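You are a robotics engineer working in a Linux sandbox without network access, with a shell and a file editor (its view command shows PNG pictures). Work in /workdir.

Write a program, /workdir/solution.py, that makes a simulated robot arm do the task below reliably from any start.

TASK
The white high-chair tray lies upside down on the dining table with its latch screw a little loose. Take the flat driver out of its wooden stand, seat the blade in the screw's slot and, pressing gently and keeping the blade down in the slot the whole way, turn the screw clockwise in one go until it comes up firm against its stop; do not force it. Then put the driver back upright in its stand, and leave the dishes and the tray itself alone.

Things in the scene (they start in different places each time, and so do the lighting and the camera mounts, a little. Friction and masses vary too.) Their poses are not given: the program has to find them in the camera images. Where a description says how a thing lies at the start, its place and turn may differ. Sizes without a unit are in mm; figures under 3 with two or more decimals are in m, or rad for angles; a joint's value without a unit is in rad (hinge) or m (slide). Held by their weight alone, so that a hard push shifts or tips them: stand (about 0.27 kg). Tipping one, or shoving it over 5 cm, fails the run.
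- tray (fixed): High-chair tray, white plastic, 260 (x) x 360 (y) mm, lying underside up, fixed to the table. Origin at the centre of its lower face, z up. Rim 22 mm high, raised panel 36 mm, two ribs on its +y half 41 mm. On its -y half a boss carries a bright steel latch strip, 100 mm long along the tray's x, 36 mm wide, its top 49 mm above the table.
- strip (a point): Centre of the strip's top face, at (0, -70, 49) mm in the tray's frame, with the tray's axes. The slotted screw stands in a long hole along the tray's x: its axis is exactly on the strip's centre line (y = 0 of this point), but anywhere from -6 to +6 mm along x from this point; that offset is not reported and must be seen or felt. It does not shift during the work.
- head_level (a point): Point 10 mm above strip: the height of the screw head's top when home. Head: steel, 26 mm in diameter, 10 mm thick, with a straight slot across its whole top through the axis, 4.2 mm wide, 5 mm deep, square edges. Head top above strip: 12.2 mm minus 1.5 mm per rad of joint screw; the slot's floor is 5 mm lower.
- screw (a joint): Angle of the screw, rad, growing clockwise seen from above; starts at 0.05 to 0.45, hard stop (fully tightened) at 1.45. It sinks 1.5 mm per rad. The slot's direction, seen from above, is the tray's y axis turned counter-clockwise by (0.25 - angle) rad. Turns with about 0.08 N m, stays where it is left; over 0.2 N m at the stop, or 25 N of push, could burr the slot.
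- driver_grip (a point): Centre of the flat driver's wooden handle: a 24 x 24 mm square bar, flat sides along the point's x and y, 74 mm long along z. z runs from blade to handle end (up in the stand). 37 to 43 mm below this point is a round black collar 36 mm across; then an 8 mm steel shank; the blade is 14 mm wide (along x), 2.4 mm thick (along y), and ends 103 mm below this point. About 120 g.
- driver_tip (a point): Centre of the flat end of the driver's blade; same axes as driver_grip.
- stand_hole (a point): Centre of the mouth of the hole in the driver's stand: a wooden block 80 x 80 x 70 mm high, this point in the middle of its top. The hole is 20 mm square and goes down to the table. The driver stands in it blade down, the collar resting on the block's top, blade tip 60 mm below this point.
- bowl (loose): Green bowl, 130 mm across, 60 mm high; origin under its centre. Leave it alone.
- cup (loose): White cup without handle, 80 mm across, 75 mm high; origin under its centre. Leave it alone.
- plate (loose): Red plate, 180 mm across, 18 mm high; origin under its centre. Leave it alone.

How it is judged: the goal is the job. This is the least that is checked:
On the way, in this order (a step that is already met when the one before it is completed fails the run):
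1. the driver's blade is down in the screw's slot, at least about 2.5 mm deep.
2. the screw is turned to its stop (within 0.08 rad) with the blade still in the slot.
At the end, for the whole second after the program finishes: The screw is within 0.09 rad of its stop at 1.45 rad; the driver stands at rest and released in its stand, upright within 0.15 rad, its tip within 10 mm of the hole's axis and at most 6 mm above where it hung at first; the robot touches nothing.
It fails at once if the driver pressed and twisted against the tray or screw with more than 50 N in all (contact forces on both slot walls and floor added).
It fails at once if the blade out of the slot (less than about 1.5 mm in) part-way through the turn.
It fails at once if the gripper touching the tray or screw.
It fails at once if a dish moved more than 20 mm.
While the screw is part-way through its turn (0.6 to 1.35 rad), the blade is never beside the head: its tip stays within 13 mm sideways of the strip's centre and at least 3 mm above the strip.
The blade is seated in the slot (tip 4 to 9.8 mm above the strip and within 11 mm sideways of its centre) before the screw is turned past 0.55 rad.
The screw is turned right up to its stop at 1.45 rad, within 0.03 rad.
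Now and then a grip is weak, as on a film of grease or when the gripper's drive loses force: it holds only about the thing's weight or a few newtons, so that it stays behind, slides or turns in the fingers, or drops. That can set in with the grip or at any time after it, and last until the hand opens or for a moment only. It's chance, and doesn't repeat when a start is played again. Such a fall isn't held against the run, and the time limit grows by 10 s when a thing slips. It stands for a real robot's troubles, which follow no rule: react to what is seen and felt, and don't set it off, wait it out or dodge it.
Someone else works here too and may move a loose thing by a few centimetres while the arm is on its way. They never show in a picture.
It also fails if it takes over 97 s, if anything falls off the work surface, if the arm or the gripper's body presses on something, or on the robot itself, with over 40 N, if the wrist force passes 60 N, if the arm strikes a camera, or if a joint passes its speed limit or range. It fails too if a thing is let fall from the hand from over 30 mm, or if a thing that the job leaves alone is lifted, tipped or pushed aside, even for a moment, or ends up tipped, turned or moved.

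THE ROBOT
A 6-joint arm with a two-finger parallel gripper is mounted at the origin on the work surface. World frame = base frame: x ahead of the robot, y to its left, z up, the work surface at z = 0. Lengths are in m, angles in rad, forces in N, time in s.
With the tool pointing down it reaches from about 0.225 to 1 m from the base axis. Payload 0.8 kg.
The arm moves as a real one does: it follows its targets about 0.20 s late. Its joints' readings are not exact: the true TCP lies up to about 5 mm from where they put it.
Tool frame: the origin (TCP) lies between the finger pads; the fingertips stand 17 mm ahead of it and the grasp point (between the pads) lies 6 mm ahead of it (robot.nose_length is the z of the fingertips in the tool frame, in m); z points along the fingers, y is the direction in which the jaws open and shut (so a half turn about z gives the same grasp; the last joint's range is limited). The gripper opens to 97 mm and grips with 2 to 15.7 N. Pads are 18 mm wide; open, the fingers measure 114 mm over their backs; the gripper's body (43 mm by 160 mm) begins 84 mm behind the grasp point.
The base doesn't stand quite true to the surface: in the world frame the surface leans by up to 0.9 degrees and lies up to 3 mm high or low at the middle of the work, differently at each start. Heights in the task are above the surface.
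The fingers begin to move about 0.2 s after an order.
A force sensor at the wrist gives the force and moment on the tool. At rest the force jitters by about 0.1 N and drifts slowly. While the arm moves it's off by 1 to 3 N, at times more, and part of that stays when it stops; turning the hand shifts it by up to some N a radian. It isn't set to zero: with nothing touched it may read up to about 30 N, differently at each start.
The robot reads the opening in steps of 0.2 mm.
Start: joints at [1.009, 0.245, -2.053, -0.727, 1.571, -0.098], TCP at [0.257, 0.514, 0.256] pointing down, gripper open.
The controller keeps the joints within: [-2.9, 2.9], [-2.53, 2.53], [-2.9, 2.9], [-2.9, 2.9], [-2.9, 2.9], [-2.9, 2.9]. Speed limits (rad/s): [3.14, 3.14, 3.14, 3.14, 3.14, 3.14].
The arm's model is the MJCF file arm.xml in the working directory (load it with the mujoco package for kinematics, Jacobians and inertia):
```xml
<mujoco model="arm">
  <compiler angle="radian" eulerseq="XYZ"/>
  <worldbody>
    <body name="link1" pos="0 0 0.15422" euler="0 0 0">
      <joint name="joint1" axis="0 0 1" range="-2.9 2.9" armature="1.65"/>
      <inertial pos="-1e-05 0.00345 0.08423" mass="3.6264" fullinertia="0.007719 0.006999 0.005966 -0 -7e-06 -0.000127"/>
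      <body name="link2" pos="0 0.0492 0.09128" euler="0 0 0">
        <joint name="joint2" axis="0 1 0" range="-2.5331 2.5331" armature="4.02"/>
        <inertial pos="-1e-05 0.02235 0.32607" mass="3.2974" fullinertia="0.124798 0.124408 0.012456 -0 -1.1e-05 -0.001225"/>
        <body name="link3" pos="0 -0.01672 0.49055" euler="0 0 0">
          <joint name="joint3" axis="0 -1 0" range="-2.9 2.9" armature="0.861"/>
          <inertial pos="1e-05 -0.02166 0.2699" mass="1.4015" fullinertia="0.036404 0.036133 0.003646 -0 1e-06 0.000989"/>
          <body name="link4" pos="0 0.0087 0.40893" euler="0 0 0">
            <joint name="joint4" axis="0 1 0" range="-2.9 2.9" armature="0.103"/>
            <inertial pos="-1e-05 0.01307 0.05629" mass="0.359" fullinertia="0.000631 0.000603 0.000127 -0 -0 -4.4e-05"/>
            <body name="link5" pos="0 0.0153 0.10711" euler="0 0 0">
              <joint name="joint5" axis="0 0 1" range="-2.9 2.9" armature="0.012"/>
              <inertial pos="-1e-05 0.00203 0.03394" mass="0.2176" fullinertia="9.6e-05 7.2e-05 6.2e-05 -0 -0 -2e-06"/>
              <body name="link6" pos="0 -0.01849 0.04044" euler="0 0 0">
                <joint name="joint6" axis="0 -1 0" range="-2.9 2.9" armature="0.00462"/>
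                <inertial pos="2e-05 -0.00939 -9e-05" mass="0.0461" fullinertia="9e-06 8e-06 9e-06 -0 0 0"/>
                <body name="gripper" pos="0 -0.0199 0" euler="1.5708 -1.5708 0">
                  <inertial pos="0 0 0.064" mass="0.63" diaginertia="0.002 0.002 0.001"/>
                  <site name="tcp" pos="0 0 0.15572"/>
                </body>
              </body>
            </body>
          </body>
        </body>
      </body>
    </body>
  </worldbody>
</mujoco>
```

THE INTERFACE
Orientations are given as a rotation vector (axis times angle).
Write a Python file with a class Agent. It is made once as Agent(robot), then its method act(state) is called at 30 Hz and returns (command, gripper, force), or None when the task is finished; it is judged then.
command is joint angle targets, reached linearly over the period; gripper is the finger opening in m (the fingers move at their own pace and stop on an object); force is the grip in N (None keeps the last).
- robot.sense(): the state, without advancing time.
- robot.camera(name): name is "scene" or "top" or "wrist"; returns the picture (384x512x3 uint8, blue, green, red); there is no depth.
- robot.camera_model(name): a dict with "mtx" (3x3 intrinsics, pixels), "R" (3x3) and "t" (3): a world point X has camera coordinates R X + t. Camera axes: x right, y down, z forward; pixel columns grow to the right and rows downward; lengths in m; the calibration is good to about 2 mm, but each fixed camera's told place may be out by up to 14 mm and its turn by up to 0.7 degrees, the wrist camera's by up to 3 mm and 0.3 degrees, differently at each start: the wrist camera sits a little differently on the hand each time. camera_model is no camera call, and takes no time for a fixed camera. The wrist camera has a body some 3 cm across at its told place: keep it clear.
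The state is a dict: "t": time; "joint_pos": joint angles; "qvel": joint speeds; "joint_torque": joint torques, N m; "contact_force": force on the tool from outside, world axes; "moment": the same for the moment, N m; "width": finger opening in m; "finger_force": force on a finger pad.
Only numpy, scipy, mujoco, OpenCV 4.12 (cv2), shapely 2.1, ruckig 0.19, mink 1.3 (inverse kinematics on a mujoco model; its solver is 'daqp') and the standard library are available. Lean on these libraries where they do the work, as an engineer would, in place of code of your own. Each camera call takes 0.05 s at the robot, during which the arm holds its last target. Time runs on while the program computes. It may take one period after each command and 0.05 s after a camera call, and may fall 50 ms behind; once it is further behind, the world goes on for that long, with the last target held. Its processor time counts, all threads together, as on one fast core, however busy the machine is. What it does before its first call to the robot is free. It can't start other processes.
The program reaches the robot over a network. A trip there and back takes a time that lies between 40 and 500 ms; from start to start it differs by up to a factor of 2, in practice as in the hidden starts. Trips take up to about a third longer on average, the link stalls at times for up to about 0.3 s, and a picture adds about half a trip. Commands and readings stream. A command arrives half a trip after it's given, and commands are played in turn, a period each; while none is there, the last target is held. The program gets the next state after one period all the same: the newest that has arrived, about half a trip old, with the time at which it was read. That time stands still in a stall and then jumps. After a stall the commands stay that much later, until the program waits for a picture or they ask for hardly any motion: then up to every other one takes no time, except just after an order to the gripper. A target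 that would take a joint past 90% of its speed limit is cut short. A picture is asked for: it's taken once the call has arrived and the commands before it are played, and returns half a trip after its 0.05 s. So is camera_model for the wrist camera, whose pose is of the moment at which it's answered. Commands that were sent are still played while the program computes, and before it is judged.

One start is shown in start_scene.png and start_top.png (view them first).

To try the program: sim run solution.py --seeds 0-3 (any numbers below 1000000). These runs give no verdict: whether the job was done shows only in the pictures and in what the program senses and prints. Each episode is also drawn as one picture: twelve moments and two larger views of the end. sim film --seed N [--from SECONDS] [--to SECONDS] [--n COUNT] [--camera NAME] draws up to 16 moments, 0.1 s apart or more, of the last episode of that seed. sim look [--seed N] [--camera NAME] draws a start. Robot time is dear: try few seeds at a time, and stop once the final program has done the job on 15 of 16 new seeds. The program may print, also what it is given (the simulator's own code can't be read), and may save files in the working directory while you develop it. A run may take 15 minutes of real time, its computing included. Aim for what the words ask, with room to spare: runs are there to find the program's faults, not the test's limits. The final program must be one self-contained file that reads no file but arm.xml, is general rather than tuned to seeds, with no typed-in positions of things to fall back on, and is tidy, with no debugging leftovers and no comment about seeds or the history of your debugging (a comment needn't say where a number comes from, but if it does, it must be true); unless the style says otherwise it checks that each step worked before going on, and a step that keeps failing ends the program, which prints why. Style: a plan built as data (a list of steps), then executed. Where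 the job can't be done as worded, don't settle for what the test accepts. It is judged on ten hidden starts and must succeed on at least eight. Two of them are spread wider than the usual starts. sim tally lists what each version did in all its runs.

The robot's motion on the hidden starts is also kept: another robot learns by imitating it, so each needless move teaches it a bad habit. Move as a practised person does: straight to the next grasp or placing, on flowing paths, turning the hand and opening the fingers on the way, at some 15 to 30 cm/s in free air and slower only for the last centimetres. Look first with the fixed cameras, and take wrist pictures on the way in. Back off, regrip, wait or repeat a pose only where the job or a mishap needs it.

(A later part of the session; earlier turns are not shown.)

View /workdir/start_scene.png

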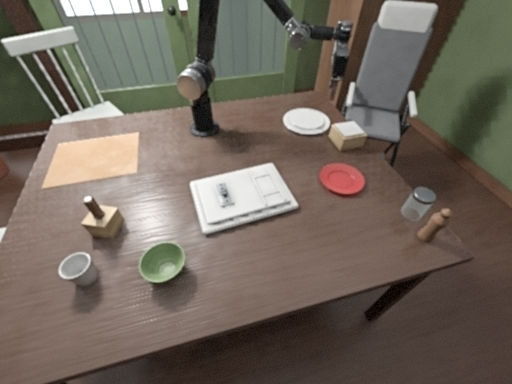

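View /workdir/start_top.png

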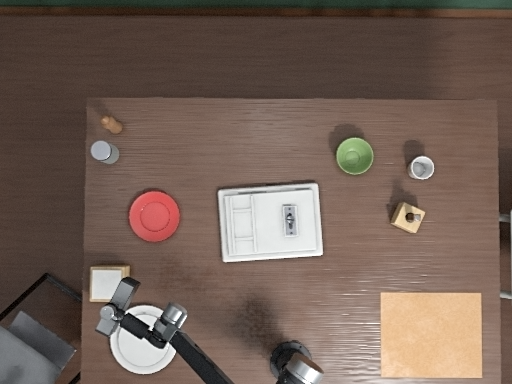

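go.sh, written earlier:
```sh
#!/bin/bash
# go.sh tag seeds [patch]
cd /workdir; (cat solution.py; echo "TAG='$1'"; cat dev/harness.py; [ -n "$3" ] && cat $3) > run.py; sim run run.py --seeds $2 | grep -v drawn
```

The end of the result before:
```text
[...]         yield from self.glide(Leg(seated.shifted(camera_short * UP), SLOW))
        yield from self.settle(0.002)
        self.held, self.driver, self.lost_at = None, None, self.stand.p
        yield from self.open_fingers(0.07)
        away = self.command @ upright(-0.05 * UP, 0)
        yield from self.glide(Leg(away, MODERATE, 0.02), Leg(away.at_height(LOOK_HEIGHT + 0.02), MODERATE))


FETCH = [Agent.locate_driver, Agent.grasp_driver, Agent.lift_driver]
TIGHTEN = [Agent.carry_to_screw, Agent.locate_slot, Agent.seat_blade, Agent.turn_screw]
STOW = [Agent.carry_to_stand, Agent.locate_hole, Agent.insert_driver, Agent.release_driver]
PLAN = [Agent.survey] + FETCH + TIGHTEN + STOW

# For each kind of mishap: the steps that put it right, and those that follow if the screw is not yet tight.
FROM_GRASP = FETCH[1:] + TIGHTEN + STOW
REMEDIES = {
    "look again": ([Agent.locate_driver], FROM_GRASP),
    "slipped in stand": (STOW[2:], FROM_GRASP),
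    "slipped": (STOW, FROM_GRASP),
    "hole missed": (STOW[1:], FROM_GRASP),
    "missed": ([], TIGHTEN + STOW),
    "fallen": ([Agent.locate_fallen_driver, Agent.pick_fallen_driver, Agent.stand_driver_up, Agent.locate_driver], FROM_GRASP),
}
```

```bash
cd /workdir && sed -n 1,420p solution.py
```

```bash
cd /workdir && sed -n 421,820p solution.py
```

```bash
cd /workdir && sed -n 821,1200p solution.py; cat dev/go.sh; ls dev
```

```text
"""Tighten the tray's latch screw with the flat driver and put the driver back.

The job is PLAN (at the end of the file), a list of steps. A step is a generator that
yields once per control period. A step whose check fails raises Mishap, and the rest
of the plan is replaced by the steps that REMEDIES lists for that kind of mishap.
Units are m, rad, N and s.
"""
from collections import Counter, deque, namedtuple

import cv2
import mink
import mujoco
import numpy as np
import ruckig
from scipy.optimize import least_squares
from scipy.spatial.transform import Rotation

cv2.setNumThreads(1)

DT = 1 / 30
UP = np.array([0.0, 0.0, 1.0])
FLIP = np.diag([1.0, -1.0, -1.0])

# Tray and screw.
TRAY_SIZE, TRAY_RIM, TRAY_PANEL, TRAY_RIBS = (0.26, 0.36), 0.022, 0.036, 0.041
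STRIP_Y, STRIP_Z = -0.07, 0.049
HEAD_TOP, SCREW_PITCH, SCREW_STOP = 0.0122, 0.0015, 1.45
SLOT_WIDTH, SLOT_DEPTH, SLOT_SQUARE = 0.0042, 0.005, 0.25
RUNNING_TORQUE = 0.08
BLADE_PLAY = 0.13           # turn of the blade from mid-slot to the slot's walls
WIND_UP = 0.05              # twist of grip and blade under the running torque
# Stand, and heights on the driver above its tip.
STAND_HALF, STAND_HEIGHT = 0.04, 0.07
COLLAR_LOW, COLLAR_HIGH, HANDLE_END, CAP_TOP = 0.060, 0.066, 0.140, 0.142
COLLAR_RADIUS, HANDLE_HALF, CAP_RADIUS = 0.018, 0.012, 0.010
ROUNDING = 0.0005           # rounded and faceted edges look this much smaller
PAD_MIDDLE = 0.096          # where the middle of the pads meets the handle
# Handling.
OPEN, GRIP_FORCE = 0.097, 15.7
FINGER_GAP = 0.004          # between the fingertips and the collar
CARRY_HEIGHT = 0.115        # of the blade's tip: well clear of dishes, stand and screw
LOOK_HEIGHT = 0.21          # of the empty hand: the fingertips clear the standing driver
JOINT_SLACK = np.array([0, -0.009, 0.0075, 0.0035, 0, 0])   # lag from friction when a descent turns into a lift
FAST, MODERATE, SLOW = 0.27, 0.16, 0.06
PRESS = 3.5                 # on the blade while turning
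PRESS_SKID = 0.0007         # the arm gives this much outwards when it presses down
SENSOR_LEVER = 0.26         # from the blade's tip to the point that the moments are read about
STOP_RISE = 0.025           # of the torque, that marks the stop
WORKSPACE = (0.5, 0.0), 0.7  # centre and half-width of a square round the arm's reach
MAX_TRIES = 4


class Mishap(Exception):
    """A check failed; `kind` selects the remedy."""

    def __init__(self, kind, reason):
        super().__init__(reason)
        self.kind = kind


# ---------------------------------------------------------------- geometry

def rot(vector):
    return Rotation.from_rotvec(vector).as_matrix()


def rotvec(R):
    return Rotation.from_matrix(R).as_rotvec()


def rz(angle):
    c, s = np.cos(angle), np.sin(angle)
    return np.array([[c, -s, 0.0], [s, c, 0.0], [0.0, 0.0, 1.0]])


def wrap(angle, period=2 * np.pi):
    return (angle + period / 2) % period - period / 2


def outwards(point):
    """The level direction from the arm's base to `point`."""
    return point * (1, 1, 0) / np.linalg.norm(point[:2])


class Pose(namedtuple("Pose", "p R")):
    def __matmul__(self, other):
        return Pose(self.p + self.R @ other.p, self.R @ other.R)

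    def inverse(self):
        return Pose(-self.R.T @ self.p, self.R.T)

    def shifted(self, offset):
        return Pose(self.p + offset, self.R)

    def at_height(self, z):
        return self.shifted((z - self.p[2]) * UP)

    def turned(self, angle, centre):
        """Turned about the vertical through `centre`."""
        return Pose(centre + rz(angle) @ (self.p - centre), rz(angle) @ self.R)

    @property
    def yaw(self):
        return np.arctan2(self.R[1, 0], self.R[0, 0])

    def place(self, edges):
        return np.hstack([edges[:, :3] @ self.R.T + self.p, edges[:, 3:] @ self.R.T])


def upright(p, yaw):
    return Pose(np.array(p, float), rz(yaw))


def pointing_down(p, yaw):
    return Pose(np.array(p, float), rz(yaw) @ FLIP)


# Edge models are rows of (point, tangent). Outlines run counter-clockwise seen from above.

def line(a, b, n):
    a, b = np.array(a, float), np.array(b, float)
    share = (np.arange(n)[:, None] + 0.5) / n
    return np.hstack([a + share * (b - a), np.tile((b - a) / np.linalg.norm(b - a), (n, 1))])


def arc(centre, radius, n, start=0.0, end=2 * np.pi):
    a = start + (np.arange(n) + 0.5) / n * (end - start)
    c, s, zero = np.cos(a), np.sin(a), np.zeros(n)
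    return np.hstack([centre + radius * np.column_stack([c, s, zero]), np.column_stack([-s, c, zero])])


def box(half_x, half_y, low, high, eye, n):
    """The edges of a box that can be seen from `eye`."""
    bounds = np.array([[-half_x, -half_y, low], [half_x, half_y, high]])
    facing = [eye < bounds[0], eye > bounds[1]]
    edges = []
    for i, j, k in ((0, 1, 2), (1, 2, 0), (2, 0, 1)):
        for a, b in ((0, 0), (0, 1), (1, 0), (1, 1)):
            if facing[a][i] or facing[b][j]:
                ends = np.zeros((2, 3))
                ends[:, i], ends[:, j], ends[:, k] = bounds[a, i], bounds[b, j], bounds[:, k]
                edges.append(line(*ends, n + 2)[1:-1])
    return np.vstack(edges)


STRIP_EDGES = np.vstack([arc([0.042, 0, 0], 0.004, 16), arc([-0.042, 0, 0], 0.004, 16),
                         arc([0.023, 0, 0], 0.006, 12, -np.pi / 2, np.pi / 2),
                         arc([-0.023, 0, 0], 0.006, 12, np.pi / 2, 3 * np.pi / 2)])


# ---------------------------------------------------------------- pictures

class View:
    """A picture and the pose of the camera that took it."""

    def __init__(self, image, mtx, camera, free=None):
        self.image, self.mtx, self.camera = image, mtx, camera
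        self.free = np.ones(image.shape[:2], np.float32) if free is None else free

    @classmethod
    def of(cls, picture, mtx, camera):
        return cls(cv2.GaussianBlur(picture.astype(np.float32), (0, 0), 0.7), mtx, camera)

    def showing(self, channel):
        return View(cv2.merge([channel.astype(np.float32)] * 3), self.mtx, self.camera, self.free)

    def in_frame(self, frame):
        return View(self.image, self.mtx, frame.inverse() @ self.camera, self.free)

    def without(self, points):
        """The same view with the convex hull of `points` masked out."""
        hull = cv2.convexHull(self.project(points).round().astype(np.int32))
        return View(self.image, self.mtx, self.camera, cv2.fillConvexPoly(self.free.copy(), hull, 0))

    def project(self, points):
        u = (points - self.camera.p) @ (self.camera.R @ self.mtx.T)
        return u[..., :2] / u[..., 2:]

    def sample(self, pixels, image=None, border=cv2.BORDER_REPLICATE):
        image = self.image if image is None else image
        return cv2.remap(image, pixels.astype(np.float32), None, cv2.INTER_LINEAR, borderMode=border)

    def visible(self, pixels):
        return self.sample(pixels, self.free, cv2.BORDER_CONSTANT) > 0.99

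    def plan_view(self, centre, half, step, outside=0.0):
        """The level plane through the pose `centre` as seen from above, and a map from its pixels to points."""
        axes = centre.R[:, :2] * step
        corner = centre.p - half * (centre.R[:, 0] + centre.R[:, 1])
        H = self.mtx @ self.camera.R.T @ np.column_stack([axes, corner - self.camera.p])
        n = round(2 * half / step) + 1
        image = np.where(self.free[..., None] > 0, self.image, np.float32(outside))
        flat = cv2.warpPerspective(image, H, (n, n), flags=cv2.INTER_LINEAR | cv2.WARP_INVERSE_MAP,
                                   borderValue=(outside,) * 3)
        return flat, lambda pixel: corner + axes @ np.asarray(pixel, float)

    def normals(self, edges):
        pixels = self.project(edges[..., :3])
        along = self.project(edges[..., :3] + 1e-4 * edges[..., 3:]) - pixels
        along /= np.linalg.norm(along, axis=-1, keepdims=True)
        return pixels, np.stack([-along[..., 1], along[..., 0]], axis=-1)

    def steps(self, candidates, span):
        """The change of colour outwards across each edge point of each of several placed models."""
        pixels, normal = self.normals(np.asarray(candidates))
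        return self.sample(pixels + span * normal) - self.sample(pixels - span * normal)

    def contrast(self, candidates, limit=25.0, span=1.0):
        """For each model, the mean clipped contrast across its edges."""
        return np.minimum(np.linalg.norm(self.steps(candidates, span), axis=-1), limit).mean(axis=-1)

    def darkness(self, candidates, limit=20.0, span=1.0):
        """For each model, how much darker it is just inside its outline than just outside."""
        return np.clip(self.steps(candidates, span).mean(axis=-1), -limit, limit).mean(axis=-1)

    def match(self, edges, reach, dark_inside):
        """For each edge point: the best edge pixel within `reach` of it, the normal, a weight, and visibility."""
        pixels, normal = self.normals(edges)
        offsets = np.arange(-reach - 1, reach + 1.01, 0.5)
        profile = self.sample(pixels[:, None] + offsets[:, None] * normal[:, None])
        step = profile[:, 2:] - profile[:, :-2]
        slope = np.maximum(step.mean(axis=2), 0) if dark_inside else np.sqrt((step ** 2).mean(axis=2))
        before, here, after, offsets = slope[:, :-2], slope[:, 1:-1], slope[:, 2:], offsets[2:-2]
        peak = (here >= before) & (here > after)
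        best = np.argmax(peak * here * np.exp(-0.5 * (offsets / reach) ** 2), axis=1)
        at = np.arange(len(best)), best
        visible = self.visible(pixels[None])[0]
        found = peak[at] & (here[at] > 3) & visible
        bend = np.minimum(before[at] - 2 * here[at] + after[at], -1e-6)
        offset = offsets[best] + found * 0.25 * (before[at] - after[at]) / bend
        return pixels + offset[:, None] * normal, normal, found * np.minimum(here[at] / 12, 1), visible

    def fit(self, model, *settings):
        return fit_edges([(self, model)], *settings)


def fit_edges(sights, guess, spread, reaches, dark_inside=False):
    """Move a model's parameters until its edges lie on the pictures'; `sights` are pairs of view and model.

    `spread` is the width of the prior, `reaches` the search distance in pixels for each round.
    Returns the parameters and the share of visible edge points that are matched within a pixel.
    """
    guess, spread = np.array(guess, float), np.array(spread, float)
    x = np.zeros(len(guess))
    for reach in reaches:
        matches = [view.match(model(guess + x * spread), reach, dark_inside) for view, model in sights]
        target, normal, weight, visible = map(np.concatenate, zip(*matches))

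        def miss(y):
            pixels = np.vstack([view.project(model(guess + y * spread)[:, :3]) for view, model in sights])
            return ((pixels - target) * normal).sum(axis=1)

        x = least_squares(lambda y: np.r_[weight * miss(y), 0.3 * y], x, loss="cauchy",
                          f_scale=max(0.5, reach / 4), max_nfev=6).x
    return guess + x * spread, ((weight > 0) & (abs(miss(x)) < 1)).sum() / max(visible.sum(), 1)


def grid(*axes):
    return np.stack(np.meshgrid(*axes), axis=-1).reshape(-1, len(axes))


def yellowness(view):
    """High on the stand's pale wood, low on the table and on white, red or green things."""
    blue, green, red = cv2.split(view.image)
    return view.showing(np.clip(np.minimum(green, 3 * red - 2 * green) - blue, 0, 50))


def hues(view):
    """The view in colour ratios with only a little brightness, which subdues shadows and highlights."""
    blue, green, red = cv2.split(view.image)
    image = cv2.merge([250 * (red - blue) / (red + blue + 30), 300 * (green - blue) / (green + blue + 30),
                       40 * np.log(green + 20)])
    return View(image, view.mtx, view.camera, view.free)


def find_tray(view, area, half):
    """The strip's pose, from the tray's white outline in the top view."""
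    step, peel = 0.003, 0.045       # peeling the outlines parts the tray from a cup beside it
    flat, to_world = view.plan_view(upright([*area, TRAY_RIM], 0), half, step)
    _, saturation, value = cv2.split(cv2.cvtColor(flat.astype(np.uint8), cv2.COLOR_BGR2HSV))

    def contours(mask):
        return cv2.findContours(mask.astype(np.uint8), cv2.RETR_EXTERNAL, cv2.CHAIN_APPROX_SIMPLE)[0]

    outlines = []
    for least in (110, 140, 170, 200):
        white = ((saturation < 60) & (value > least)).astype(np.uint8)
        white = cv2.morphologyEx(white, cv2.MORPH_CLOSE, np.ones((3, 3)))
        cv2.drawContours(white, contours(white), -1, 1, cv2.FILLED)
        for core in contours(cv2.distanceTransform(white, cv2.DIST_L2, 5) > peel / step):
            centre, size, degrees = cv2.minAreaRect(core)
            misfit = abs(np.sort(size) * step + 2 * peel - TRAY_SIZE).sum()
            outlines.append((misfit, centre, np.radians(degrees + 90 * (size[0] > size[1]))))
    misfit, centre, yaw = min(outlines, default=(np.inf, None, None))
    if misfit > 0.05:
        return None
    tray = to_world(centre)
    ends = [upright([*tray[:2], STRIP_Z], a) @ upright([0, STRIP_Y, 0], 0) for a in (yaw, yaw + np.pi)]
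    patch = grid(np.linspace(-0.04, 0.04, 9), [-0.008, 0, 0.008], [0])
    return min(ends, key=lambda end: view.sample(view.project(patch @ end.R.T + end.p)[None]).mean())


def find_block(view, area, half, step):
    """The best match to the stand's top: a pale square, free on at least three sides, with something in its middle."""
    yellow = yellowness(view).image[..., :1]
    table = np.clip(np.median(yellow) + 2, 13, 22).astype(np.float32)
    wood = View(np.clip((yellow - table) / 13, 0, 1), view.mtx, view.camera, view.free)
    border, matches = round(0.07 / step), []
    for yaw in np.radians(np.arange(-45, 45, 7.5)):
        flat, to_world = wood.plan_view(upright([*area, STAND_HEIGHT], yaw), half + border * step, step, outside=0.35)

        def mean(width, height):
            return cv2.blur(flat, tuple(2 * round(side / step / 2) + 1 for side in (width, height)))

        def beside(distance):
            bands, n = (mean(0.06, 0.008), mean(0.008, 0.06)), round(distance / step)
            return np.array([np.roll(bands[axis], shift, axis) for axis in (0, 1) for shift in (-n, n)])

        rim = beside(0.032)
        score = (0.6 * rim.mean(axis=0) + 0.4 * rim.min(axis=0) - 0.5 * beside(0.048).mean(axis=0)
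                 - 0.4 * np.sort(beside(0.068), axis=0)[2] - 0.25 * mean(0.024, 0.024))
        _, best, _, pixel = cv2.minMaxLoc(score[border:-border, border:-border])
        matches.append((best, upright(to_world(np.add(pixel, border)), yaw)))
    score, pose = max(matches, key=lambda match: match[0])
    return pose if score > 0.15 else None


def find_stand(view, last):
    """The pose of the hole's mouth in a wrist view, at or near the pose `last`."""
    rough = find_block(view, last.p[:2], 0.1, 0.0025) or last
    wood, spread = yellowness(view), [0.005, 0.005, 0.005, 0.1]

    def model_near(x):
        edges = box(STAND_HALF, STAND_HALF, -STAND_HEIGHT, 0, view.in_frame(upright(x[:3], x[3])).camera.p, 16)
        return lambda x: upright(x[:3], x[3]).place(edges)

    shifts, guess = np.arange(-0.015, 0.0151, 0.003), [*rough.p, rough.yaw]
    options, model = grid(shifts, shifts, [-0.003], np.arange(-0.3, 0.31, 0.1)) + guess, model_near(guess)
    guess = options[np.argmax(wood.contrast([model(x) for x in options], 40, 4.0))]
    guess, _ = wood.fit(model_near(guess), guess, spread, [7, 4])
    x, matched = max((view.fit(model_near(x), x, spread, [4, 2, 1.5]) for x in (guess, [*last.p, last.yaw])),
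                     key=lambda fit: fit[1])
    in_sight = view.visible(view.project(model_near(x)(x)[None, :, :3])).mean()
    return upright(x[:3], x[3]) if matched > 0.55 and in_sight > 0.6 and abs(x[2] - STAND_HEIGHT) < 0.02 else None


def driver_outline(eye):
    """The edges of cap, handle and collar that can be seen from `eye`, given in the driver's frame."""
    towards, half = np.arctan2(eye[1], eye[0]), HANDLE_HALF - ROUNDING
    return np.vstack([arc([0, 0, CAP_TOP], CAP_RADIUS, 30),
                      arc([0, 0, COLLAR_LOW], COLLAR_RADIUS - ROUNDING, 24, towards - 1.4, towards + 1.4),
                      box(half, half, COLLAR_HIGH, HANDLE_END, eye, 8)])


def find_twist(view, driver, most):
    """The turn about its axis from the pose `driver` at which the handle's near ends show as the sharpest lines."""
    view, half = view.in_frame(driver), HANDLE_HALF - ROUNDING
    twists, sharpness = np.arange(-most, most + 0.001, 0.01), 0
    for face in np.arange(4) * np.pi / 2:
        if view.camera.p @ rz(face)[:, 0] < 0.03:
            continue
        for z in (COLLAR_HIGH, HANDLE_END):
            band = grid(np.linspace(-0.003, 0.003, 25), np.linspace(-0.009, 0.009, 24), [0])
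            points = np.array([(band @ rz(twist).T + (half, 0, z)) @ rz(face).T for twist in twists])
            profile = view.sample(view.project(points)).reshape(len(twists), 24, 25, 3).mean(axis=1)
            energy = ((np.diff(profile, axis=1) * np.hanning(24)[:, None] ** 0.5) ** 2).sum(axis=(1, 2))
            sharpness = sharpness + energy / (energy.max() + 20)
    return twists[np.argmax(sharpness)]


def find_standing_driver(view, stand):
    """The pose of the driver's tip in the stand; its yaw is known only to a quarter turn."""
    cap = arc([0, 0, CAP_TOP - COLLAR_LOW], CAP_RADIUS, 32)
    warmth = view.showing(hues(view).image[..., 0])
    places = stand.p + grid(*[np.arange(-0.009, 0.0091, 0.001)] * 2, [0])
    rough = places[np.argmax(warmth.contrast([upright(p, 0).place(cap) for p in places], 40, 1.5))]
    xy, matched = warmth.fit(lambda x: upright([*x, stand.p[2]], 0).place(cap), rough[:2], [0.003] * 2, [3, 1.5], True)
    if matched < 0.45:
        return None

    def pose(x):
        """From the place of the cap, the yaw, and the lean that comes with the table's."""
        return Pose(np.array([x[0], x[1], stand.p[2] + CAP_TOP - COLLAR_LOW]), rot([x[3], x[4], 0]) @ rz(x[2])) \
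            @ upright(-CAP_TOP * UP, 0)

    def outline(x):
        return driver_outline(view.in_frame(pose(x)).camera.p)

    options = grid(xy[:1], xy[1:], np.radians(np.arange(-45, 45, 3)), [0], [0])
    rough = max(options, key=lambda x: view.contrast([pose(x).place(outline(x))], span=1.5)[0])
    edges = outline(rough)
    x, matched = view.fit(lambda x: pose(x).place(edges), rough, [0.001, 0.001, 0.05, 0.01, 0.01], [4, 3, 1.5])
    return pose(x) @ upright([0, 0, 0], find_twist(view, pose(x), 0.25)) if matched > 0.45 else None


def find_pads(view, width, nose):
    """How far the blue finger pads appear from their true place; `view` is in the tool's frame."""
    blueness = np.clip(view.image[..., 0] - view.image[..., 2], -15, 25)
    view = View(cv2.merge([blueness, blueness, 0.4 * view.image[..., 1]]), view.mtx, view.camera)
    edges = np.vstack([part for y in (-width / 2, width / 2) for part in (
        line([-0.009, y, nose - 0.002], [-0.009, y, nose - 0.049], 24),
        line([-0.008, y, nose], [0.008, y, nose], 12))])
    shifts = grid(np.arange(-0.006, 0.0051, 0.001), np.arange(-0.004, 0.0041, 0.001), [-0.006, -0.003, 0])
    rough = shifts[np.argmax(view.contrast([upright(s, 0).place(edges) for s in shifts], 30, 1.5))]
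    shift, matched = view.fit(lambda x: upright(x, 0).place(edges), rough, [0.003] * 3, [3, 2, 1.5])
    return shift if matched > 0.7 and abs(shift[:2]).max() < 0.007 else None


def refine_strip(view, guess, spread, reaches):
    x, matched = view.fit(lambda x: upright(x[:3], x[3]).place(STRIP_EDGES), guess, spread, reaches, True)
    return upright(x[:3], x[3]) if matched > 0.75 else None


def find_strip(view, rough):
    """The strip's pose in a wrist view, from its two rivets and the ends of its long hole."""
    y, x = np.mgrid[-23:24, -55:56]             # the strip on its boss, in mm
    template = np.where((abs(x) <= 50) & (abs(y) <= 18), 130, 200).astype(np.float32)
    template[(np.hypot(abs(x) - 42, y) <= 4) | (np.hypot(np.maximum(abs(x) - 23, 0), y) <= 6)] = 60
    template[np.hypot(x, y) < 14] = 130
    flat, to_world = view.plan_view(rough, 0.11, 0.001, outside=170.0)
```

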